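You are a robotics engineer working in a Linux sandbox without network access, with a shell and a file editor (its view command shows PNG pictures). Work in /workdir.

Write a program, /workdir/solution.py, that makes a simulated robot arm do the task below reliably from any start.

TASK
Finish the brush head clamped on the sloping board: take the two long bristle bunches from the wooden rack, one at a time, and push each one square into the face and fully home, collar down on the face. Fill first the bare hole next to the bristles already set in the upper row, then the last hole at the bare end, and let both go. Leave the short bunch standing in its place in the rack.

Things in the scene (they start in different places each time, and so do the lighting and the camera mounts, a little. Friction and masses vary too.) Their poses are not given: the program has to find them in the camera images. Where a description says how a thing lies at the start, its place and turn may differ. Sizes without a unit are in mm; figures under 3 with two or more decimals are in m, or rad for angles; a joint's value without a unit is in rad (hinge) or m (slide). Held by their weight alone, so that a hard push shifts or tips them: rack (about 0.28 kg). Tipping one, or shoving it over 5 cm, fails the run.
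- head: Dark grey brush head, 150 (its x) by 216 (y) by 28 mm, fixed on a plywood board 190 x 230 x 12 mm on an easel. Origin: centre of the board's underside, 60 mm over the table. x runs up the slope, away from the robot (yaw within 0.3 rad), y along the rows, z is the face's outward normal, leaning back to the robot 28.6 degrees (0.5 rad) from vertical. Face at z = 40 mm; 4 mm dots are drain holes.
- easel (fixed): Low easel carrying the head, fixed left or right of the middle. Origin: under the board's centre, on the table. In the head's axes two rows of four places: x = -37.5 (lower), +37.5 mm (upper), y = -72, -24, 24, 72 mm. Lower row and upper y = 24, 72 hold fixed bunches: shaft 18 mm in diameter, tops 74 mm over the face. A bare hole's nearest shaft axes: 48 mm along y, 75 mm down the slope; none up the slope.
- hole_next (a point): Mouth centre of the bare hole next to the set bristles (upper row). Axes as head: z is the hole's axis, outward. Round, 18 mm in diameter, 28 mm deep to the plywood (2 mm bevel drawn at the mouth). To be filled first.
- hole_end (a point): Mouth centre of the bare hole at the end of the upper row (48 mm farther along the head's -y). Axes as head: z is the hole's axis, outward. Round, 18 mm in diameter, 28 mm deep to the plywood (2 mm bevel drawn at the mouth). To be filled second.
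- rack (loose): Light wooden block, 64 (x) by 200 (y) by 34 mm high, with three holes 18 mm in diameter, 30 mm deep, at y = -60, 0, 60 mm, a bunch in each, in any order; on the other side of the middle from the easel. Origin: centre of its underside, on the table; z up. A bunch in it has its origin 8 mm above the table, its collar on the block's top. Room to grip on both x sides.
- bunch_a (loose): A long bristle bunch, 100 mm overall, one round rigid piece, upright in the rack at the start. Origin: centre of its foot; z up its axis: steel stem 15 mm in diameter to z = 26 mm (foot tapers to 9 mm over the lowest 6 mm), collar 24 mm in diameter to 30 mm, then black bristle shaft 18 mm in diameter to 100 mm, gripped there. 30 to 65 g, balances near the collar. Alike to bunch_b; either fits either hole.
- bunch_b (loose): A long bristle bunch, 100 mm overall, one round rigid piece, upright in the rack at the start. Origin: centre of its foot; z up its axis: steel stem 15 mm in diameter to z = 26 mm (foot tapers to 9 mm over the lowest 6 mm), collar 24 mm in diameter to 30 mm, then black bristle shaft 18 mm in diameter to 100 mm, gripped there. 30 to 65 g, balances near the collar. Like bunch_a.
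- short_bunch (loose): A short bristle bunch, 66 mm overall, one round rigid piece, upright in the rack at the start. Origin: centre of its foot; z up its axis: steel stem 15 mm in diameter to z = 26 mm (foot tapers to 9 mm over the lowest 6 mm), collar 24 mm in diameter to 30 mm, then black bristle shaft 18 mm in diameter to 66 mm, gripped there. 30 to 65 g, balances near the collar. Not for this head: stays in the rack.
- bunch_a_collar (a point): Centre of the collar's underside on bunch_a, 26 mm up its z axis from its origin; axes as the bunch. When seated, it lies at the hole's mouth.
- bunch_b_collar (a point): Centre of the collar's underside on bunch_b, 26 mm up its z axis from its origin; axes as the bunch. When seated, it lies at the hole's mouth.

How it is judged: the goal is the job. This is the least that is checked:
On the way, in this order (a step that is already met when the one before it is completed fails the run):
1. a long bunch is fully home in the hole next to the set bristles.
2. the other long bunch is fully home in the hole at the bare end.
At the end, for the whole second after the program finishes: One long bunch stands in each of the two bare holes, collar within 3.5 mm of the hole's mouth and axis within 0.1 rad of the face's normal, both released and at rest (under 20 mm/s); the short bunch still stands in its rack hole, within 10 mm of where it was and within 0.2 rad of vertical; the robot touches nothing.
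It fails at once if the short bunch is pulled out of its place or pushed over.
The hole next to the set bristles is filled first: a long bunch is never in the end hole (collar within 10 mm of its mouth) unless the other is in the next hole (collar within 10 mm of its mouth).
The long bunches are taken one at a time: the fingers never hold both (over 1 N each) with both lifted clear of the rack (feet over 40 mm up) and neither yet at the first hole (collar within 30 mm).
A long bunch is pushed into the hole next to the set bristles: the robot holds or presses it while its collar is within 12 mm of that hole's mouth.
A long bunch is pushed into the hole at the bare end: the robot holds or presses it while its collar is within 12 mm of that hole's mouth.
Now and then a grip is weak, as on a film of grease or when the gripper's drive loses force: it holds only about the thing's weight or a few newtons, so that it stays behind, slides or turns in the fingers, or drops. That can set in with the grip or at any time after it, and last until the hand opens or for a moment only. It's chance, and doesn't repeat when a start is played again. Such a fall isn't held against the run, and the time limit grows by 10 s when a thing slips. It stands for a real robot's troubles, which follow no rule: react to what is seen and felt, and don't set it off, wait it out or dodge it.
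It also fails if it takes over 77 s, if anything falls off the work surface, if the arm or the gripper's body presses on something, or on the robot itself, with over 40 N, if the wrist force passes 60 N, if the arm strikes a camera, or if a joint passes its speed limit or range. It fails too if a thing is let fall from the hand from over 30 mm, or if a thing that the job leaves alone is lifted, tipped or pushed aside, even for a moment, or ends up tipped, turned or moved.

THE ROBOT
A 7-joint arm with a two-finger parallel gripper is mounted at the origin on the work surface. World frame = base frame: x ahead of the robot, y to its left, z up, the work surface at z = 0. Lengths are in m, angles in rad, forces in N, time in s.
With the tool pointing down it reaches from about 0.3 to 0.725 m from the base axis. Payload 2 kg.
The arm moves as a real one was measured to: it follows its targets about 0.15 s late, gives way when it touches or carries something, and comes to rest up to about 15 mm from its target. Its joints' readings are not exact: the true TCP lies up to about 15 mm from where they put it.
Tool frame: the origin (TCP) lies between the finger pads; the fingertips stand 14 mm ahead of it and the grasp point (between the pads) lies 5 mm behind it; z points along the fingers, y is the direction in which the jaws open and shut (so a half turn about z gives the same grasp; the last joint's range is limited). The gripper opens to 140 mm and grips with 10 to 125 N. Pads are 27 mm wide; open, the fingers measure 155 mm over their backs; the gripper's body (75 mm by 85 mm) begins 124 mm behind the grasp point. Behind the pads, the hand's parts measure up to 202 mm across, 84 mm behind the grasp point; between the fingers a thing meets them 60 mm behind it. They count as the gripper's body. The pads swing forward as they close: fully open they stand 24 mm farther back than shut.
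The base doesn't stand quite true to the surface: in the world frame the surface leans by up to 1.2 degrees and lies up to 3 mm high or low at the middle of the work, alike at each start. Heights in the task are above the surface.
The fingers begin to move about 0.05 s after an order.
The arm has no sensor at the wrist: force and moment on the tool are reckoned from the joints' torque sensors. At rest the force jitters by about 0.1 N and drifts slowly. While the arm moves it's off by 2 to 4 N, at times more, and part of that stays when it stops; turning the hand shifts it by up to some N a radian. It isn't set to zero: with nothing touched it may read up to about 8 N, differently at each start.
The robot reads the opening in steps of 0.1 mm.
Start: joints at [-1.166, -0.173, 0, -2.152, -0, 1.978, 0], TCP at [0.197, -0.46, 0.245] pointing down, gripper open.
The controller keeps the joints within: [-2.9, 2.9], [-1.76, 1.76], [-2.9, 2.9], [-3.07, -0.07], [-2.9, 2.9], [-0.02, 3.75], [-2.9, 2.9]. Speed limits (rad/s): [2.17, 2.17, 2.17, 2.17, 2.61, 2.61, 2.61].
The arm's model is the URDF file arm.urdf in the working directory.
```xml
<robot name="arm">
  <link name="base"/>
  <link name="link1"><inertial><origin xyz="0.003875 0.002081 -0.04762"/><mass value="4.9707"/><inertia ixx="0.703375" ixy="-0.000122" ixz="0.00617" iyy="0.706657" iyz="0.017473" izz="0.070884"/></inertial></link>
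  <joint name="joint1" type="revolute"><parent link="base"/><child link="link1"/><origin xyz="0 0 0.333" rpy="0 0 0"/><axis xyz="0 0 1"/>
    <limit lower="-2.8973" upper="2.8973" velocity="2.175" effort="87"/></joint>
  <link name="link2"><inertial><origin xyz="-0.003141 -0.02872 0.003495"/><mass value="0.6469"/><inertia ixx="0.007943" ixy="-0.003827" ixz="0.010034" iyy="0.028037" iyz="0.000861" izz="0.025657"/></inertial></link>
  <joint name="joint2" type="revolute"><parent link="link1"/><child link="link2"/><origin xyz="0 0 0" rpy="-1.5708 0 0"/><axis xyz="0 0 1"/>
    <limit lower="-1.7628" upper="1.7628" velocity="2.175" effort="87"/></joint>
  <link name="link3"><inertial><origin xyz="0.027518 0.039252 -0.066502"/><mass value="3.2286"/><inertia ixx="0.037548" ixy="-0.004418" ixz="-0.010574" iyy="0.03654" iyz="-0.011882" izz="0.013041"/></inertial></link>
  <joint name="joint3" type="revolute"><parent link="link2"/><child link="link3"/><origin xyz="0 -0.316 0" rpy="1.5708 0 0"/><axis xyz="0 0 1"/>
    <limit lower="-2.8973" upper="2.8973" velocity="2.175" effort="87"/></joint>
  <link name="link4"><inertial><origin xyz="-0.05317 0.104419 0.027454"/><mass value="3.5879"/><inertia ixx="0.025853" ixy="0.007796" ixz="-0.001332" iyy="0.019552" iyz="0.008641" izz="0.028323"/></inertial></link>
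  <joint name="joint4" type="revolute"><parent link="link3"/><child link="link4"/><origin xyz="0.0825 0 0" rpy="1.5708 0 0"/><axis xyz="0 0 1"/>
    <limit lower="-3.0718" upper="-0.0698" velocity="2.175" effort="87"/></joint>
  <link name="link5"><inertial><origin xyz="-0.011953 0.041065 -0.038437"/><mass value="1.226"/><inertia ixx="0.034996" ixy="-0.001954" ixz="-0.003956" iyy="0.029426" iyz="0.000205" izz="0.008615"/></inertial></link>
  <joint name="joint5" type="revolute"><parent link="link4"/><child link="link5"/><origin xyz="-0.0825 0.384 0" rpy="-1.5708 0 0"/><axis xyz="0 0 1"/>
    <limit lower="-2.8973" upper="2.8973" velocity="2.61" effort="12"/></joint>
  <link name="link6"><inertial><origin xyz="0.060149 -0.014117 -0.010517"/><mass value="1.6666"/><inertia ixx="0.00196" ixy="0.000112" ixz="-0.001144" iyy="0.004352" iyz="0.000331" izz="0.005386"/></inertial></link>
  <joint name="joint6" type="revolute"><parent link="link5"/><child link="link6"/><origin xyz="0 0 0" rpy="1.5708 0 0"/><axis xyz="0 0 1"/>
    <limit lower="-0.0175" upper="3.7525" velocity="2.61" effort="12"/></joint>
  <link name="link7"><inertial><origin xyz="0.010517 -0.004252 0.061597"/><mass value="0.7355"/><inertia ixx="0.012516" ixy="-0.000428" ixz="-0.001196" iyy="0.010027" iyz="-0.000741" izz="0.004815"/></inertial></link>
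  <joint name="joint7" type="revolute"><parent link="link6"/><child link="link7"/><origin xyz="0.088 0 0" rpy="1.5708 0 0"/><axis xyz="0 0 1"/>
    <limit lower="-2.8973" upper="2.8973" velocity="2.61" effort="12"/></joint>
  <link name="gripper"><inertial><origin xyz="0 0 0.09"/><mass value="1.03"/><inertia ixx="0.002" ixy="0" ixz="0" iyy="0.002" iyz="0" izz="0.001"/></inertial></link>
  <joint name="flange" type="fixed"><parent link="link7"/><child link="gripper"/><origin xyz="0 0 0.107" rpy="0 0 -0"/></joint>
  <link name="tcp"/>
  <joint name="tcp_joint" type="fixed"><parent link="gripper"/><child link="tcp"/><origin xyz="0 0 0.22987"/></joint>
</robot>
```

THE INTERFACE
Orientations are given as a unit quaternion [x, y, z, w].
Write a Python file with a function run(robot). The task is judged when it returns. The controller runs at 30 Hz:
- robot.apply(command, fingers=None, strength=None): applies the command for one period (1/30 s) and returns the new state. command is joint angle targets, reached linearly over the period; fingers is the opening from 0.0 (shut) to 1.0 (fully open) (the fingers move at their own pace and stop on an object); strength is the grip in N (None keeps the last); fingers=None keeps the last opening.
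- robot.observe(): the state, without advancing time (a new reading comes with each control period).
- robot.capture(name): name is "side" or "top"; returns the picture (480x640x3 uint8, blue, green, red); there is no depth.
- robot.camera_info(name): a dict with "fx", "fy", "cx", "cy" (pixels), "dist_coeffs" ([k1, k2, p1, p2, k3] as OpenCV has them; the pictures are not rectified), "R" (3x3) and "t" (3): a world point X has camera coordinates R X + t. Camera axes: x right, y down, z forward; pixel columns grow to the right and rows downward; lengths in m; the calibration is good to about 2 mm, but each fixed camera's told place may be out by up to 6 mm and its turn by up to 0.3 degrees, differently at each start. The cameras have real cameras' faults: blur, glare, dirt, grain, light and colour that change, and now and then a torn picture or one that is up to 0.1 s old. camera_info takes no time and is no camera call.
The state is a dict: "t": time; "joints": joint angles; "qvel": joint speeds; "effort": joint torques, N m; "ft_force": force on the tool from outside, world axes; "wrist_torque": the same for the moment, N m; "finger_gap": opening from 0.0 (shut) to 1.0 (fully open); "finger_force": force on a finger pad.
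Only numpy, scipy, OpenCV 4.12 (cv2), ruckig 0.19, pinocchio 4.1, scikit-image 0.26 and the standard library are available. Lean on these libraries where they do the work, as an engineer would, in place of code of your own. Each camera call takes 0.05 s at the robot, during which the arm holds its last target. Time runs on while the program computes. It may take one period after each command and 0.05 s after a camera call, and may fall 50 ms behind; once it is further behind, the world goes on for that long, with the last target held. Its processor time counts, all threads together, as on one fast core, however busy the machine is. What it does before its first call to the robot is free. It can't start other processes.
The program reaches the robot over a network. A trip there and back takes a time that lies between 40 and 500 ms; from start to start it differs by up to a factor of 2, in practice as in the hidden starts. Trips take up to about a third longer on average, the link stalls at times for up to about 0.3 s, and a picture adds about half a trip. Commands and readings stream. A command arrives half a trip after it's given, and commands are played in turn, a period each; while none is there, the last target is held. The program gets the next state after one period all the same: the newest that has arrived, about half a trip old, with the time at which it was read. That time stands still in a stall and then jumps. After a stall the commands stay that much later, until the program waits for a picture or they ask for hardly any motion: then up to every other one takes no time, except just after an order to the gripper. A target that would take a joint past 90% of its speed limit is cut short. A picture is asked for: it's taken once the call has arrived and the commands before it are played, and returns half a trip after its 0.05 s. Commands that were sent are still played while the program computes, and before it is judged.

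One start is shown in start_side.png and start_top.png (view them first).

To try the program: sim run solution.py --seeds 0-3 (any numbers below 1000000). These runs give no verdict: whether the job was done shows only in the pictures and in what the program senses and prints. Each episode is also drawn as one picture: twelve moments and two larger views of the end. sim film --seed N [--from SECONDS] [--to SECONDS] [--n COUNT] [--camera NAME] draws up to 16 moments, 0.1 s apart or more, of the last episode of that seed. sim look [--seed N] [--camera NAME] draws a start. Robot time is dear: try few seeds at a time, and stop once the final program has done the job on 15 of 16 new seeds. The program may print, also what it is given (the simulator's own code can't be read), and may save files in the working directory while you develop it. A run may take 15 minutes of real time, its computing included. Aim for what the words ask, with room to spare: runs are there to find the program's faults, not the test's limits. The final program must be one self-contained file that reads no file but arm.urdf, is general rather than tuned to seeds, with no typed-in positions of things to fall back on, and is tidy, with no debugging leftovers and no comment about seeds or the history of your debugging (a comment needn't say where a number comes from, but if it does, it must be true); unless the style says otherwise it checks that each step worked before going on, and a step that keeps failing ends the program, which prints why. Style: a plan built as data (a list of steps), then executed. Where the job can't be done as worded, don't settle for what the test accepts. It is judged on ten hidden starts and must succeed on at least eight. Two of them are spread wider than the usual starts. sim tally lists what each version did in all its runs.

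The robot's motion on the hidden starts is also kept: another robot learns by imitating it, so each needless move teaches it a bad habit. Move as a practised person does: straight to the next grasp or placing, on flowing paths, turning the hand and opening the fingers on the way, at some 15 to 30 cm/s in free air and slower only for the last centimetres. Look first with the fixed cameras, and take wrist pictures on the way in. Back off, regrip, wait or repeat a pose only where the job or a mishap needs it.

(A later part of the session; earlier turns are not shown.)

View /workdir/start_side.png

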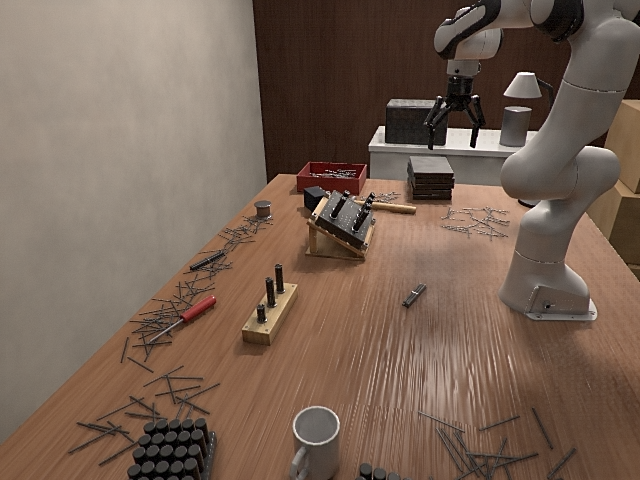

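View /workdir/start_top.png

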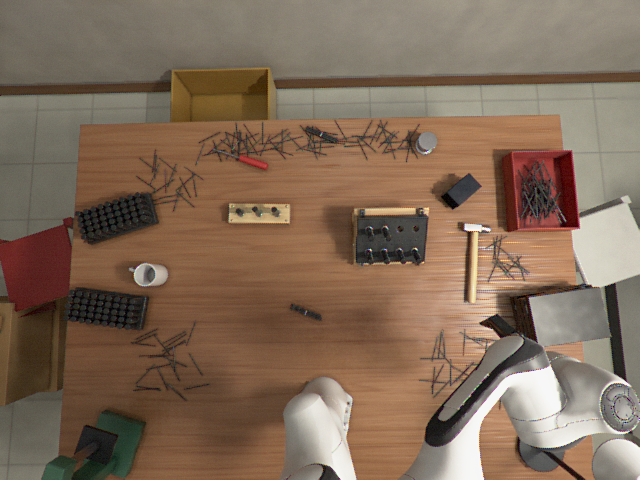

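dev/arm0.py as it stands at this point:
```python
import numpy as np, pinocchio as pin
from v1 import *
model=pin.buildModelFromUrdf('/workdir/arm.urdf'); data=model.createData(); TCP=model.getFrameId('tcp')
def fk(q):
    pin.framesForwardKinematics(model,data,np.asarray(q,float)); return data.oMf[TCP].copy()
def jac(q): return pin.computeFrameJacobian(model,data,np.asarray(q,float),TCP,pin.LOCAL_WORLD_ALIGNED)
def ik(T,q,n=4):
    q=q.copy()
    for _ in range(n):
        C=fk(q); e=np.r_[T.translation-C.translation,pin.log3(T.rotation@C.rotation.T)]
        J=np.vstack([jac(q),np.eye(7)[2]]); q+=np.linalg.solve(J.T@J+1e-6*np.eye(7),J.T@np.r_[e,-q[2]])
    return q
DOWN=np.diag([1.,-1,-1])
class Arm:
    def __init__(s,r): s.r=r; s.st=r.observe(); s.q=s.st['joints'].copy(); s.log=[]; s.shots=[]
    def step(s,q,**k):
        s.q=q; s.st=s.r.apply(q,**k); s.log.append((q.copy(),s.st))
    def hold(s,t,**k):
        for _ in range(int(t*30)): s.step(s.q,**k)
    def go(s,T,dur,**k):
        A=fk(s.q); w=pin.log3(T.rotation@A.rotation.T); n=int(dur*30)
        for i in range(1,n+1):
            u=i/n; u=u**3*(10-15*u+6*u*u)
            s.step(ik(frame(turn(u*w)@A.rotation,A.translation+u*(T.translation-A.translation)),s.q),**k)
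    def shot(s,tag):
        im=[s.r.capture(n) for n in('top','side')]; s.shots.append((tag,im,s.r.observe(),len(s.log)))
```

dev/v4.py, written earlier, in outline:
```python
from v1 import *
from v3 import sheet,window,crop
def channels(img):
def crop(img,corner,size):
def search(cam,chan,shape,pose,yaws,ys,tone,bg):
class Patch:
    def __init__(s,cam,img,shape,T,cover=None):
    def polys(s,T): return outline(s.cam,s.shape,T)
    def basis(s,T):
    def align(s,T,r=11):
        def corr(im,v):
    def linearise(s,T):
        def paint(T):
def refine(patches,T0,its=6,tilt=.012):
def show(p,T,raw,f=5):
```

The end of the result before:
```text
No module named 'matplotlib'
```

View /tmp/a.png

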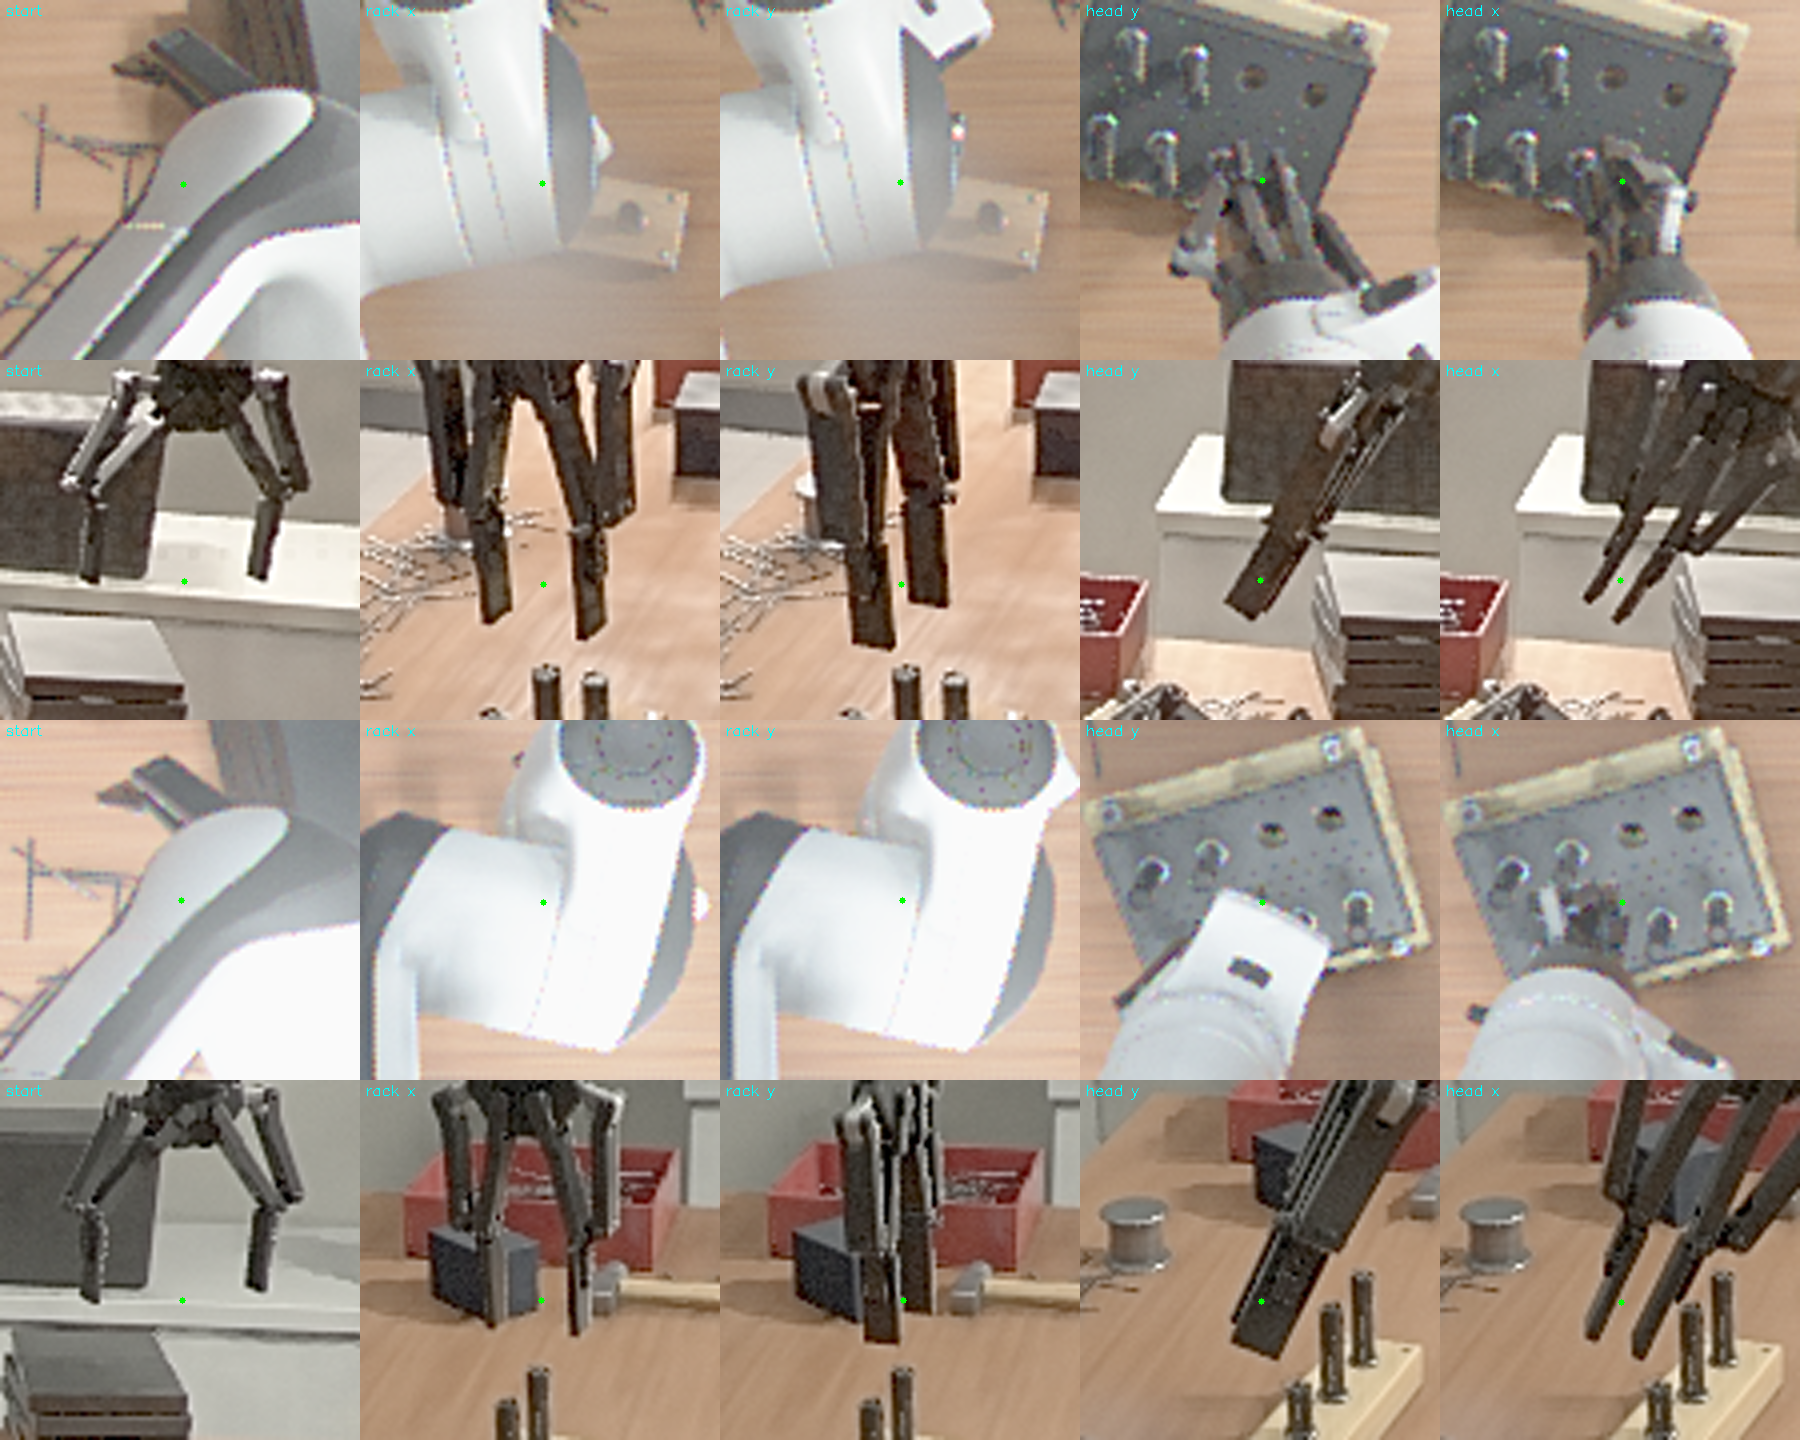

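```bash
cd /workdir/dev; cat > an2.py <<'E'
from arm0 import *; from v4 import *; import pickle
np.set_printoptions(precision=1,suppress=True,linewidth=200)
rows=[];near=[]
for f in('440','572'):
    d=pickle.load(open(f'../data/p1_{f}.pkl','rb')); cams=[Camera(i) for i in d['info']]
    for tag,im,st,n in [d['shots'][i] for i in (0,1,3)]:
        T=fk(st['joints']); px=cams[0].project([T.act(np.array([0,0,-z])) for z in (0,.337,.39)]); cr=np.rint(px[1]).astype(int)-[80,80]
        z=cv2.resize(crop(im[0],cr,(160,160)),None,fx=4,fy=4,interpolation=cv2.INTER_CUBIC)
        for p in px: cv2.circle(z,tuple(np.rint((p-cr+.5)*4).astype(int)),3,(0,255,0),-1)
        rows.append(z)
    for tag,im,st,n in d['shots'][5:]:
        T=fk(st['joints']); px=cams[1].project(T.translation); cr=np.rint(px).astype(int)-[80,190]
        z=cv2.resize((255*(crop(im[1],cr,(160,220))/255)**.5).astype(np.uint8),None,fx=4,fy=4,interpolation=cv2.INTER_CUBIC)
        cv2.circle(z,tuple(np.rint((px-cr+.5)*4).astype(int)),3,(0,255,0),-1); near.append(z)
    for tag,im,st,n in d['shots'][1:]:
        q=d['log'][n-1][0]; print(tag,'dq mrad',(st['joints']-q)*1e3,'dx',(fk(st['joints']).translation-fk(q).translation)*1e3,'F',st['ft_force'],st['finger_gap']*140)
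    if f=='440':
      for i in list(range(84,150,4))+list(range(204,340,3)):
        q,st=d['log'][i]; print(i,'%.2f'%st['t'],fk(q).translation*1e3,(fk(st['joints']).translation-fk(q).translation)*1e3,(st['joints']-q)*1e3,st['ft_force'])
sheet(rows,3,'/tmp/a.png'); sheet(near,3,'/tmp/b.png')
E
python3 an2.py
```

View /tmp/a.png

View /tmp/b.png

```text
rack x dq mrad [-19.2  12.1  19.1  17.    0.  -28.2 -13.5] dx [-4.1 -0.5 -2.3] F [ 2.4 -0.3 -2.4] 56.00499999999999
rack y dq mrad [-17.4  12.1  18.3  17.    0.  -25.   16.8] dx [-3.1  0.3 -2. ] F [-3.1  0.4 -1.7] 56.00499999999999
head y dq mrad [ 14.3  28.9 -14.6  21.8 -28.6 -25.6  27.3] dx [-1.   1.7 -5.4] F [-2.2  2.2 -4.5] 18.169999999999998
head x dq mrad [ 11.8  28.9 -14.6  20.8 -20.3 -25.5  -8. ] dx [-1.1  1.9 -5.7] F [ 3.8 -0.2 -1.3] 18.169999999999998
near x shut dq mrad [-19.  -17.1  22.4 -33.8 -17.7  29.   -0. ] dx [ 3.9 -1.9 -2.2] F [ 2.4  1.1 -2.7] 18.169999999999998
near x open dq mrad [-19.  -17.1  22.4 -33.6 -17.7  28.9  -0. ] dx [ 3.9 -1.9 -2.2] F [ 2.5  1.  -2.9] 56.00499999999999
near y open dq mrad [-17.6 -17.   21.6 -33.  -17.7  28.8  19.4] dx [ 3.6 -1.6 -1.9] F [-5.2 -2.7 -2. ] 56.00499999999999
84 3.86 [632.  127.9 263. ] [-0.2  0.3 -3.5] [-21.1 -22.5  21.7 -45.4   0.   42.9 -19.4] [ 2.6 -1.1 -1.8]
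88 3.99 [632.  127.9 259.5] [1.3 0.7 0.6] [-19.4 -14.2  20.2 -22.6   0.   25.1 -14.9] [ 2.  -0.1 -1.8]
92 4.12 [632.  127.9 246.8] [ 1.3  0.1 13.3] [-19.4 -15.5  19.3   8.5   0.   -9.1 -14.2] [ 2.3  0.1 -1.6]
96 4.26 [632.  127.9 225.4] [ 0.2 -0.1 29.6] [-19.3 -16.6  19.2  50.7   0.  -60.5 -13.8] [ 5.1 -0.5 -0.5]
100 4.39 [632.  127.9 200.7] [-5.  -1.  37.7] [ -19.2  -15.7   19.2   78.1    0.  -111.2  -13.5] [ 2.4  0.1 -1.6]
104 4.53 [632.  127.9 179.4] [-6.  -1.1 33.3] [ -19.2  -11.3   19.2   76.     0.  -115.5  -13.5] [ 3.2 -0.8 -0.1]
108 4.66 [632.  127.9 166.6] [-5.9 -0.9 19.6] [-19.2  -1.7  19.2  55.7   0.  -89.5 -13.5] [ 2.6  0.  -3.1]
112 4.79 [632.  127.9 163.1] [-5.8 -0.8  4.7] [-19.2   8.8  19.1  32.1   0.  -54.7 -13.5] [ 2.3  0.2 -3.6]
116 4.92 [632.  127.9 163.1] [-5.5 -0.8 -2.1] [-19.2  12.1  19.1  18.4   0.  -34.5 -13.5] [ 3.   0.1 -2.9]
120 5.06 [632.  127.9 163.1] [-4.4 -0.6 -2.4] [-19.2  12.1  19.1  17.    0.  -29.2 -13.5] [ 3.   0.  -2.5]
124 5.19 [632.  127.9 163.1] [-4.1 -0.5 -2.3] [-19.2  12.1  19.1  17.    0.  -28.3 -13.5] [ 2.3 -0.4 -2.1]
128 5.33 [632.  127.9 163.1] [-4.1 -0.5 -2.3] [-19.2  12.1  19.1  17.    0.  -28.2 -13.5] [ 2.3 -0.3 -2.3]
132 5.46 [632.  127.9 163.1] [-4.  -0.5 -2.3] [-19.2  12.1  19.1  17.    0.  -28.2 -13.5] [ 2.3 -0.3 -2.3]
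136 5.59 [632.  127.9 163.1] [-4.1 -0.5 -2.3] [-19.2  12.1  19.1  17.    0.  -28.2 -13.5] [ 2.2 -0.3 -2.3]
140 5.72 [632.  127.9 163.1] [-4.  -0.5 -2.3] [-19.2  12.1  19.1  17.    0.  -28.2 -13.5] [ 2.3 -0.4 -2.3]
144 6.12 [632.  127.9 163.1] [-4.  -0.5 -2.3] [-19.2  12.1  19.1  17.    0.  -28.2 -13.3] [ 2.3 -0.3 -2.4]
148 6.26 [632.  127.9 163.1] [-4.  -0.5 -2.3] [-19.2  12.1  19.1  17.    0.  -28.2   1.6] [ 2.4 -0.3 -2.4]
204 8.12 [632.  127.9 163.1] [-3.1  0.3 -2. ] [-17.5  12.1  18.3  17.    0.  -25.   18.1] [-2.9  0.6 -2. ]
207 8.48 [632.1 127.9 163.1] [-3.2  0.3 -2. ] [-17.4  12.   18.3  16.8   0.  -25.   16.8] [-3.1  0.4 -1.7]
210 8.58 [633.2 127.9 163.1] [-4.3  0.3 -2. ] [-17.1   8.5  18.3  11.7   0.  -23.3  17.1] [-3.1  0.5 -1.8]
213 8.68 [634.8 127.9 163.1] [-5.9  0.4 -2. ] [-16.6   3.7  18.3   4.6   0.  -20.9  17.6] [-3.2  0.4 -1.8]
216 8.78 [635.  127.9 163.1] [-5.8  0.4 -2. ] [-16.5   3.   18.3   3.5   0.  -19.8  17.5] [-3.   0.4 -1.8]
219 8.88 [635.  127.9 163.1] [-5.4  0.3 -1.9] [-16.5   3.   18.1   3.5   0.  -18.7  17.2] [-3.3  0.8 -1.9]
222 8.98 [635.  127.9 163.1] [-5.3  0.2 -1.8] [-16.5   3.   17.9   3.5   0.  -18.4  17. ] [-3.5  0.3 -1.7]
225 9.07 [635.  127.9 163.1] [-5.3  0.2 -1.8] [-16.5   3.   17.8   3.5   0.  -18.3  17. ] [-3.7  0.2 -1.8]
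228 9.18 [635.  128.  163.1] [-5.3  0.1 -1.8] [-16.6   3.   17.8   3.5   0.  -18.3  16.9] [-3.7  0.2 -1.7]
231 9.28 [635.  129.1 163.1] [-5.3 -1.  -1.8] [-18.3   2.3  17.8   2.4   0.  -17.9  15.2] [-3.7  0.2 -1.6]
234 9.38 [635.  130.7 163.1] [-5.3 -2.6 -1.8] [-20.7   1.3  17.8   1.    0.  -17.5  12.8] [-3.6  0.2 -1.8]
237 9.45 [635.  130.9 163.1] [-5.3 -2.6 -1.8] [-20.7   1.2  17.8   0.8   0.  -17.3  12.4] [-3.9 -0.2 -1.8]
240 9.57 [635.  130.9 163.1] [-5.5 -1.1 -1.8] [-18.3   1.2  17.8   0.8   0.  -17.1  12.4] [-4.  -0.5 -1.9]
243 9.68 [635.  130.9 163.1] [-5.7  0.  -1.8] [-16.5   1.2  17.8   0.8   0.  -17.   12.4] [-4.1 -1.6 -1.8]
246 9.78 [635.  130.9 163.1] [-5.7  0.1 -1.8] [-16.4   1.2  17.7   0.8   0.  -16.9  12.4] [-4.  -2.  -1.9]
249 9.88 [635.  130.9 163.1] [-5.7 -0.  -1.8] [-16.4   1.2  17.5   0.7   0.  -16.8  12.4] [-3.9 -2.  -1.6]
252 9.98 [635.  130.9 164.3] [-5.7 -0.1 -3. ] [-16.4   2.2  17.5  -0.9   0.  -14.3  12.4] [-4.  -2.  -1.4]
255 10.08 [635.  130.9 165.8] [-5.7 -0.1 -4.6] [-16.4   3.5  17.5  -3.    0.  -10.7  12.4] [-4.  -1.8 -1.4]
258 10.18 [635.  130.9 166.1] [-5.2  0.  -4.3] [-16.4   3.7  17.5  -2.4   0.  -10.2  12.4] [-3.6 -1.8 -1.7]
261 10.28 [635.  130.9 166.1] [-4.2  0.2 -3.2] [-16.4   3.7  17.5   0.    0.  -10.2  12.4] [-3.6 -2.3 -2.1]
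264 10.38 [635.  130.9 166.1] [-3.6  0.4 -2.5] [-16.4   3.7  17.5   1.5   0.  -10.2  12.4] [-4.  -1.7 -1.6]
267 10.48 [635.  130.9 166.1] [-3.5  0.4 -2.5] [-16.4   3.7  17.5   1.6   0.  -10.2  12.4] [-4.  -1.4 -1.9]
270 10.58 [635.  130.9 166.1] [-3.5  0.4 -2.5] [-16.4   3.8  17.5   1.7   0.  -10.3  12.4] [-4.  -1.5 -1.8]
273 10.68 [633.8 130.9 166.1] [-2.3  0.4 -2.5] [-16.7   7.3  17.5   6.9   0.  -12.   12.1] [-3.9 -1.5 -1.7]
276 10.78 [632.3 130.9 166.1] [-0.7  0.4 -2.5] [-17.2  12.1  17.5  14.    0.  -14.2  11.6] [-4.1 -1.5 -1.6]
279 10.88 [632.  130.9 166.1] [-0.5  0.4 -2.5] [-17.3  12.8  17.5  15.1   0.  -14.6  11.5] [-4.1 -1.4 -1.5]
282 10.97 [632.  130.9 166.1] [-0.5  0.5 -2.5] [-17.2  12.8  17.5  15.1   0.  -14.6  11.5] [-3.9 -1.4 -1.8]
285 11.08 [632.  130.9 166.1] [-0.6  0.6 -2.5] [-16.9  12.8  17.5  15.1   0.  -14.6  11.5] [-4.  -1.5 -2.1]
288 11.18 [632.  130.9 166.1] [-0.6  0.7 -2.5] [-16.8  12.8  17.5  15.1   0.  -14.6  11.5] [-4.1 -1.5 -2.1]
291 11.28 [632.  130.9 166.1] [-0.6  0.7 -2.5] [-16.8  12.9  17.5  15.1   0.  -14.6  11.5] [-4.2 -1.6 -2.2]
294 11.38 [632.  129.7 166.1] [-0.6  1.9 -2.5] [-15.   13.6  17.5  16.2   0.  -14.9  13.3] [-4.3 -1.5 -2.2]
297 11.48 [632.  128.2 166.1] [-0.6  3.4 -2.5] [-12.6  14.6  17.5  17.6   0.  -15.4  15.7] [-4.3 -1.5 -2.3]
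300 11.58 [632.  127.9 166.1] [-0.5  3.2 -2.5] [-12.3  14.7  16.8  17.8   0.  -15.4  16. ] [-4.  -0.8 -2.3]
303 11.68 [632.  127.9 166.1] [-0.2  2.  -2.5] [-12.3  14.7  14.8  17.8   0.  -15.4  16. ] [-4.  -0.7 -1.8]
306 11.78 [632.  127.9 166.1] [-0.1  1.1 -2.5] [-12.3  14.7  13.5  17.8   0.  -15.4  16. ] [-3.3 -0.7 -2. ]
309 11.88 [632.  127.9 166.1] [-0.   1.1 -2.5] [-12.3  14.7  13.5  17.8   0.  -15.4  16. ] [-3.3 -0.6 -2. ]
312 11.98 [632.  127.9 166. ] [-0.   1.1 -2.5] [-12.3  14.7  13.5  17.9   0.  -15.5  16. ] [-3.1 -0.7 -2.1]
315 12.08 [632.  127.9 164.9] [-0.   1.1 -1.3] [-12.3  13.7  13.5  19.5   0.  -18.1  16. ] [-3.1 -0.7 -2.1]
318 12.18 [632.  127.9 163.3] [-0.   1.1  0.3] [-12.3  12.3  13.5  21.6   0.  -21.6  16.1] [-3.2 -0.6 -2.3]
321 12.28 [632.  127.9 163.1] [-0.2  1.   0.3] [-12.3  12.1  13.5  21.5   0.  -22.1  16.1] [-3.5 -0.4 -1.9]
324 12.38 [632.  127.9 163.1] [-1.1  0.9 -0.6] [-12.3  12.1  13.5  19.6   0.  -22.1  16. ] [-4.1 -0.3 -1.1]
327 12.48 [632.  127.9 163.1] [-1.7  0.7 -1.3] [-12.3  12.1  13.5  18.2   0.  -22.1  16. ] [-3.1 -0.  -1.6]
330 12.58 [632.  127.9 163.1] [-1.7  0.7 -1.3] [-12.3  12.1  13.5  18.    0.  -22.2  16.1] [-2.9  0.1 -1.5]
333 12.68 [632.  127.9 163.1] [-1.7  0.7 -1.4] [-12.3  12.2  13.5  18.    0.  -22.1  16.1] [-3.   0.1 -1.6]
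336 12.78 [632.  127.9 165.4] [-1.7  0.7 -3.6] [-12.3  14.1  13.5  14.9   0.  -17.   16. ] [-2.8  0.3 -1.6]
339 12.88 [632.  127.9 173.5] [ -1.7   0.7 -11.7] [-12.3  20.8  13.5   3.3   0.    1.2  16. ] [-2.8  0.2 -1.6]
rack x dq mrad [-20.8  11.4  19.7  14.4   0.  -27.  -13.6] dx [-4.1  0.5 -2.1] F [-2.1 -1.1  1.2] 56.00499999999999
rack y dq mrad [-18.5  11.4  18.8  14.4   0.  -23.7  17. ] dx [-2.9  1.  -1.8] F [1.5 1.3 0.9] 56.00499999999999
head y dq mrad [-19.9   8.9  19.6  14.3  25.7 -30.9 -26.1] dx [-2.3 -2.4 -3.8] F [-1.8  1.8  1.5] 18.169999999999998
head x dq mrad [-19.4   8.9  19.1  13.7  22.7 -30.9 -26.1] dx [-2.4 -2.6 -4.1] F [-1.  -4.  -0.2] 18.169999999999998
near x shut dq mrad [-16.9 -17.2  19.1 -33.7 -16.7  28.9 -11.4] dx [ 4.1 -2.1 -2.2] F [ 0.2 -0.9  0.2] 18.169999999999998
near x open dq mrad [-16.9 -17.2  19.1 -33.7 -16.7  28.9 -11.4] dx [ 4.1 -2.1 -2.2] F [ 0.2 -0.9  0.2] 56.00499999999999
near y open dq mrad [-15.4 -17.1  19.  -32.9 -16.7  28.9  19.2] dx [ 3.5 -1.5 -1.9] F [ 1.9  1.2 -1.2] 56.00499999999999
```

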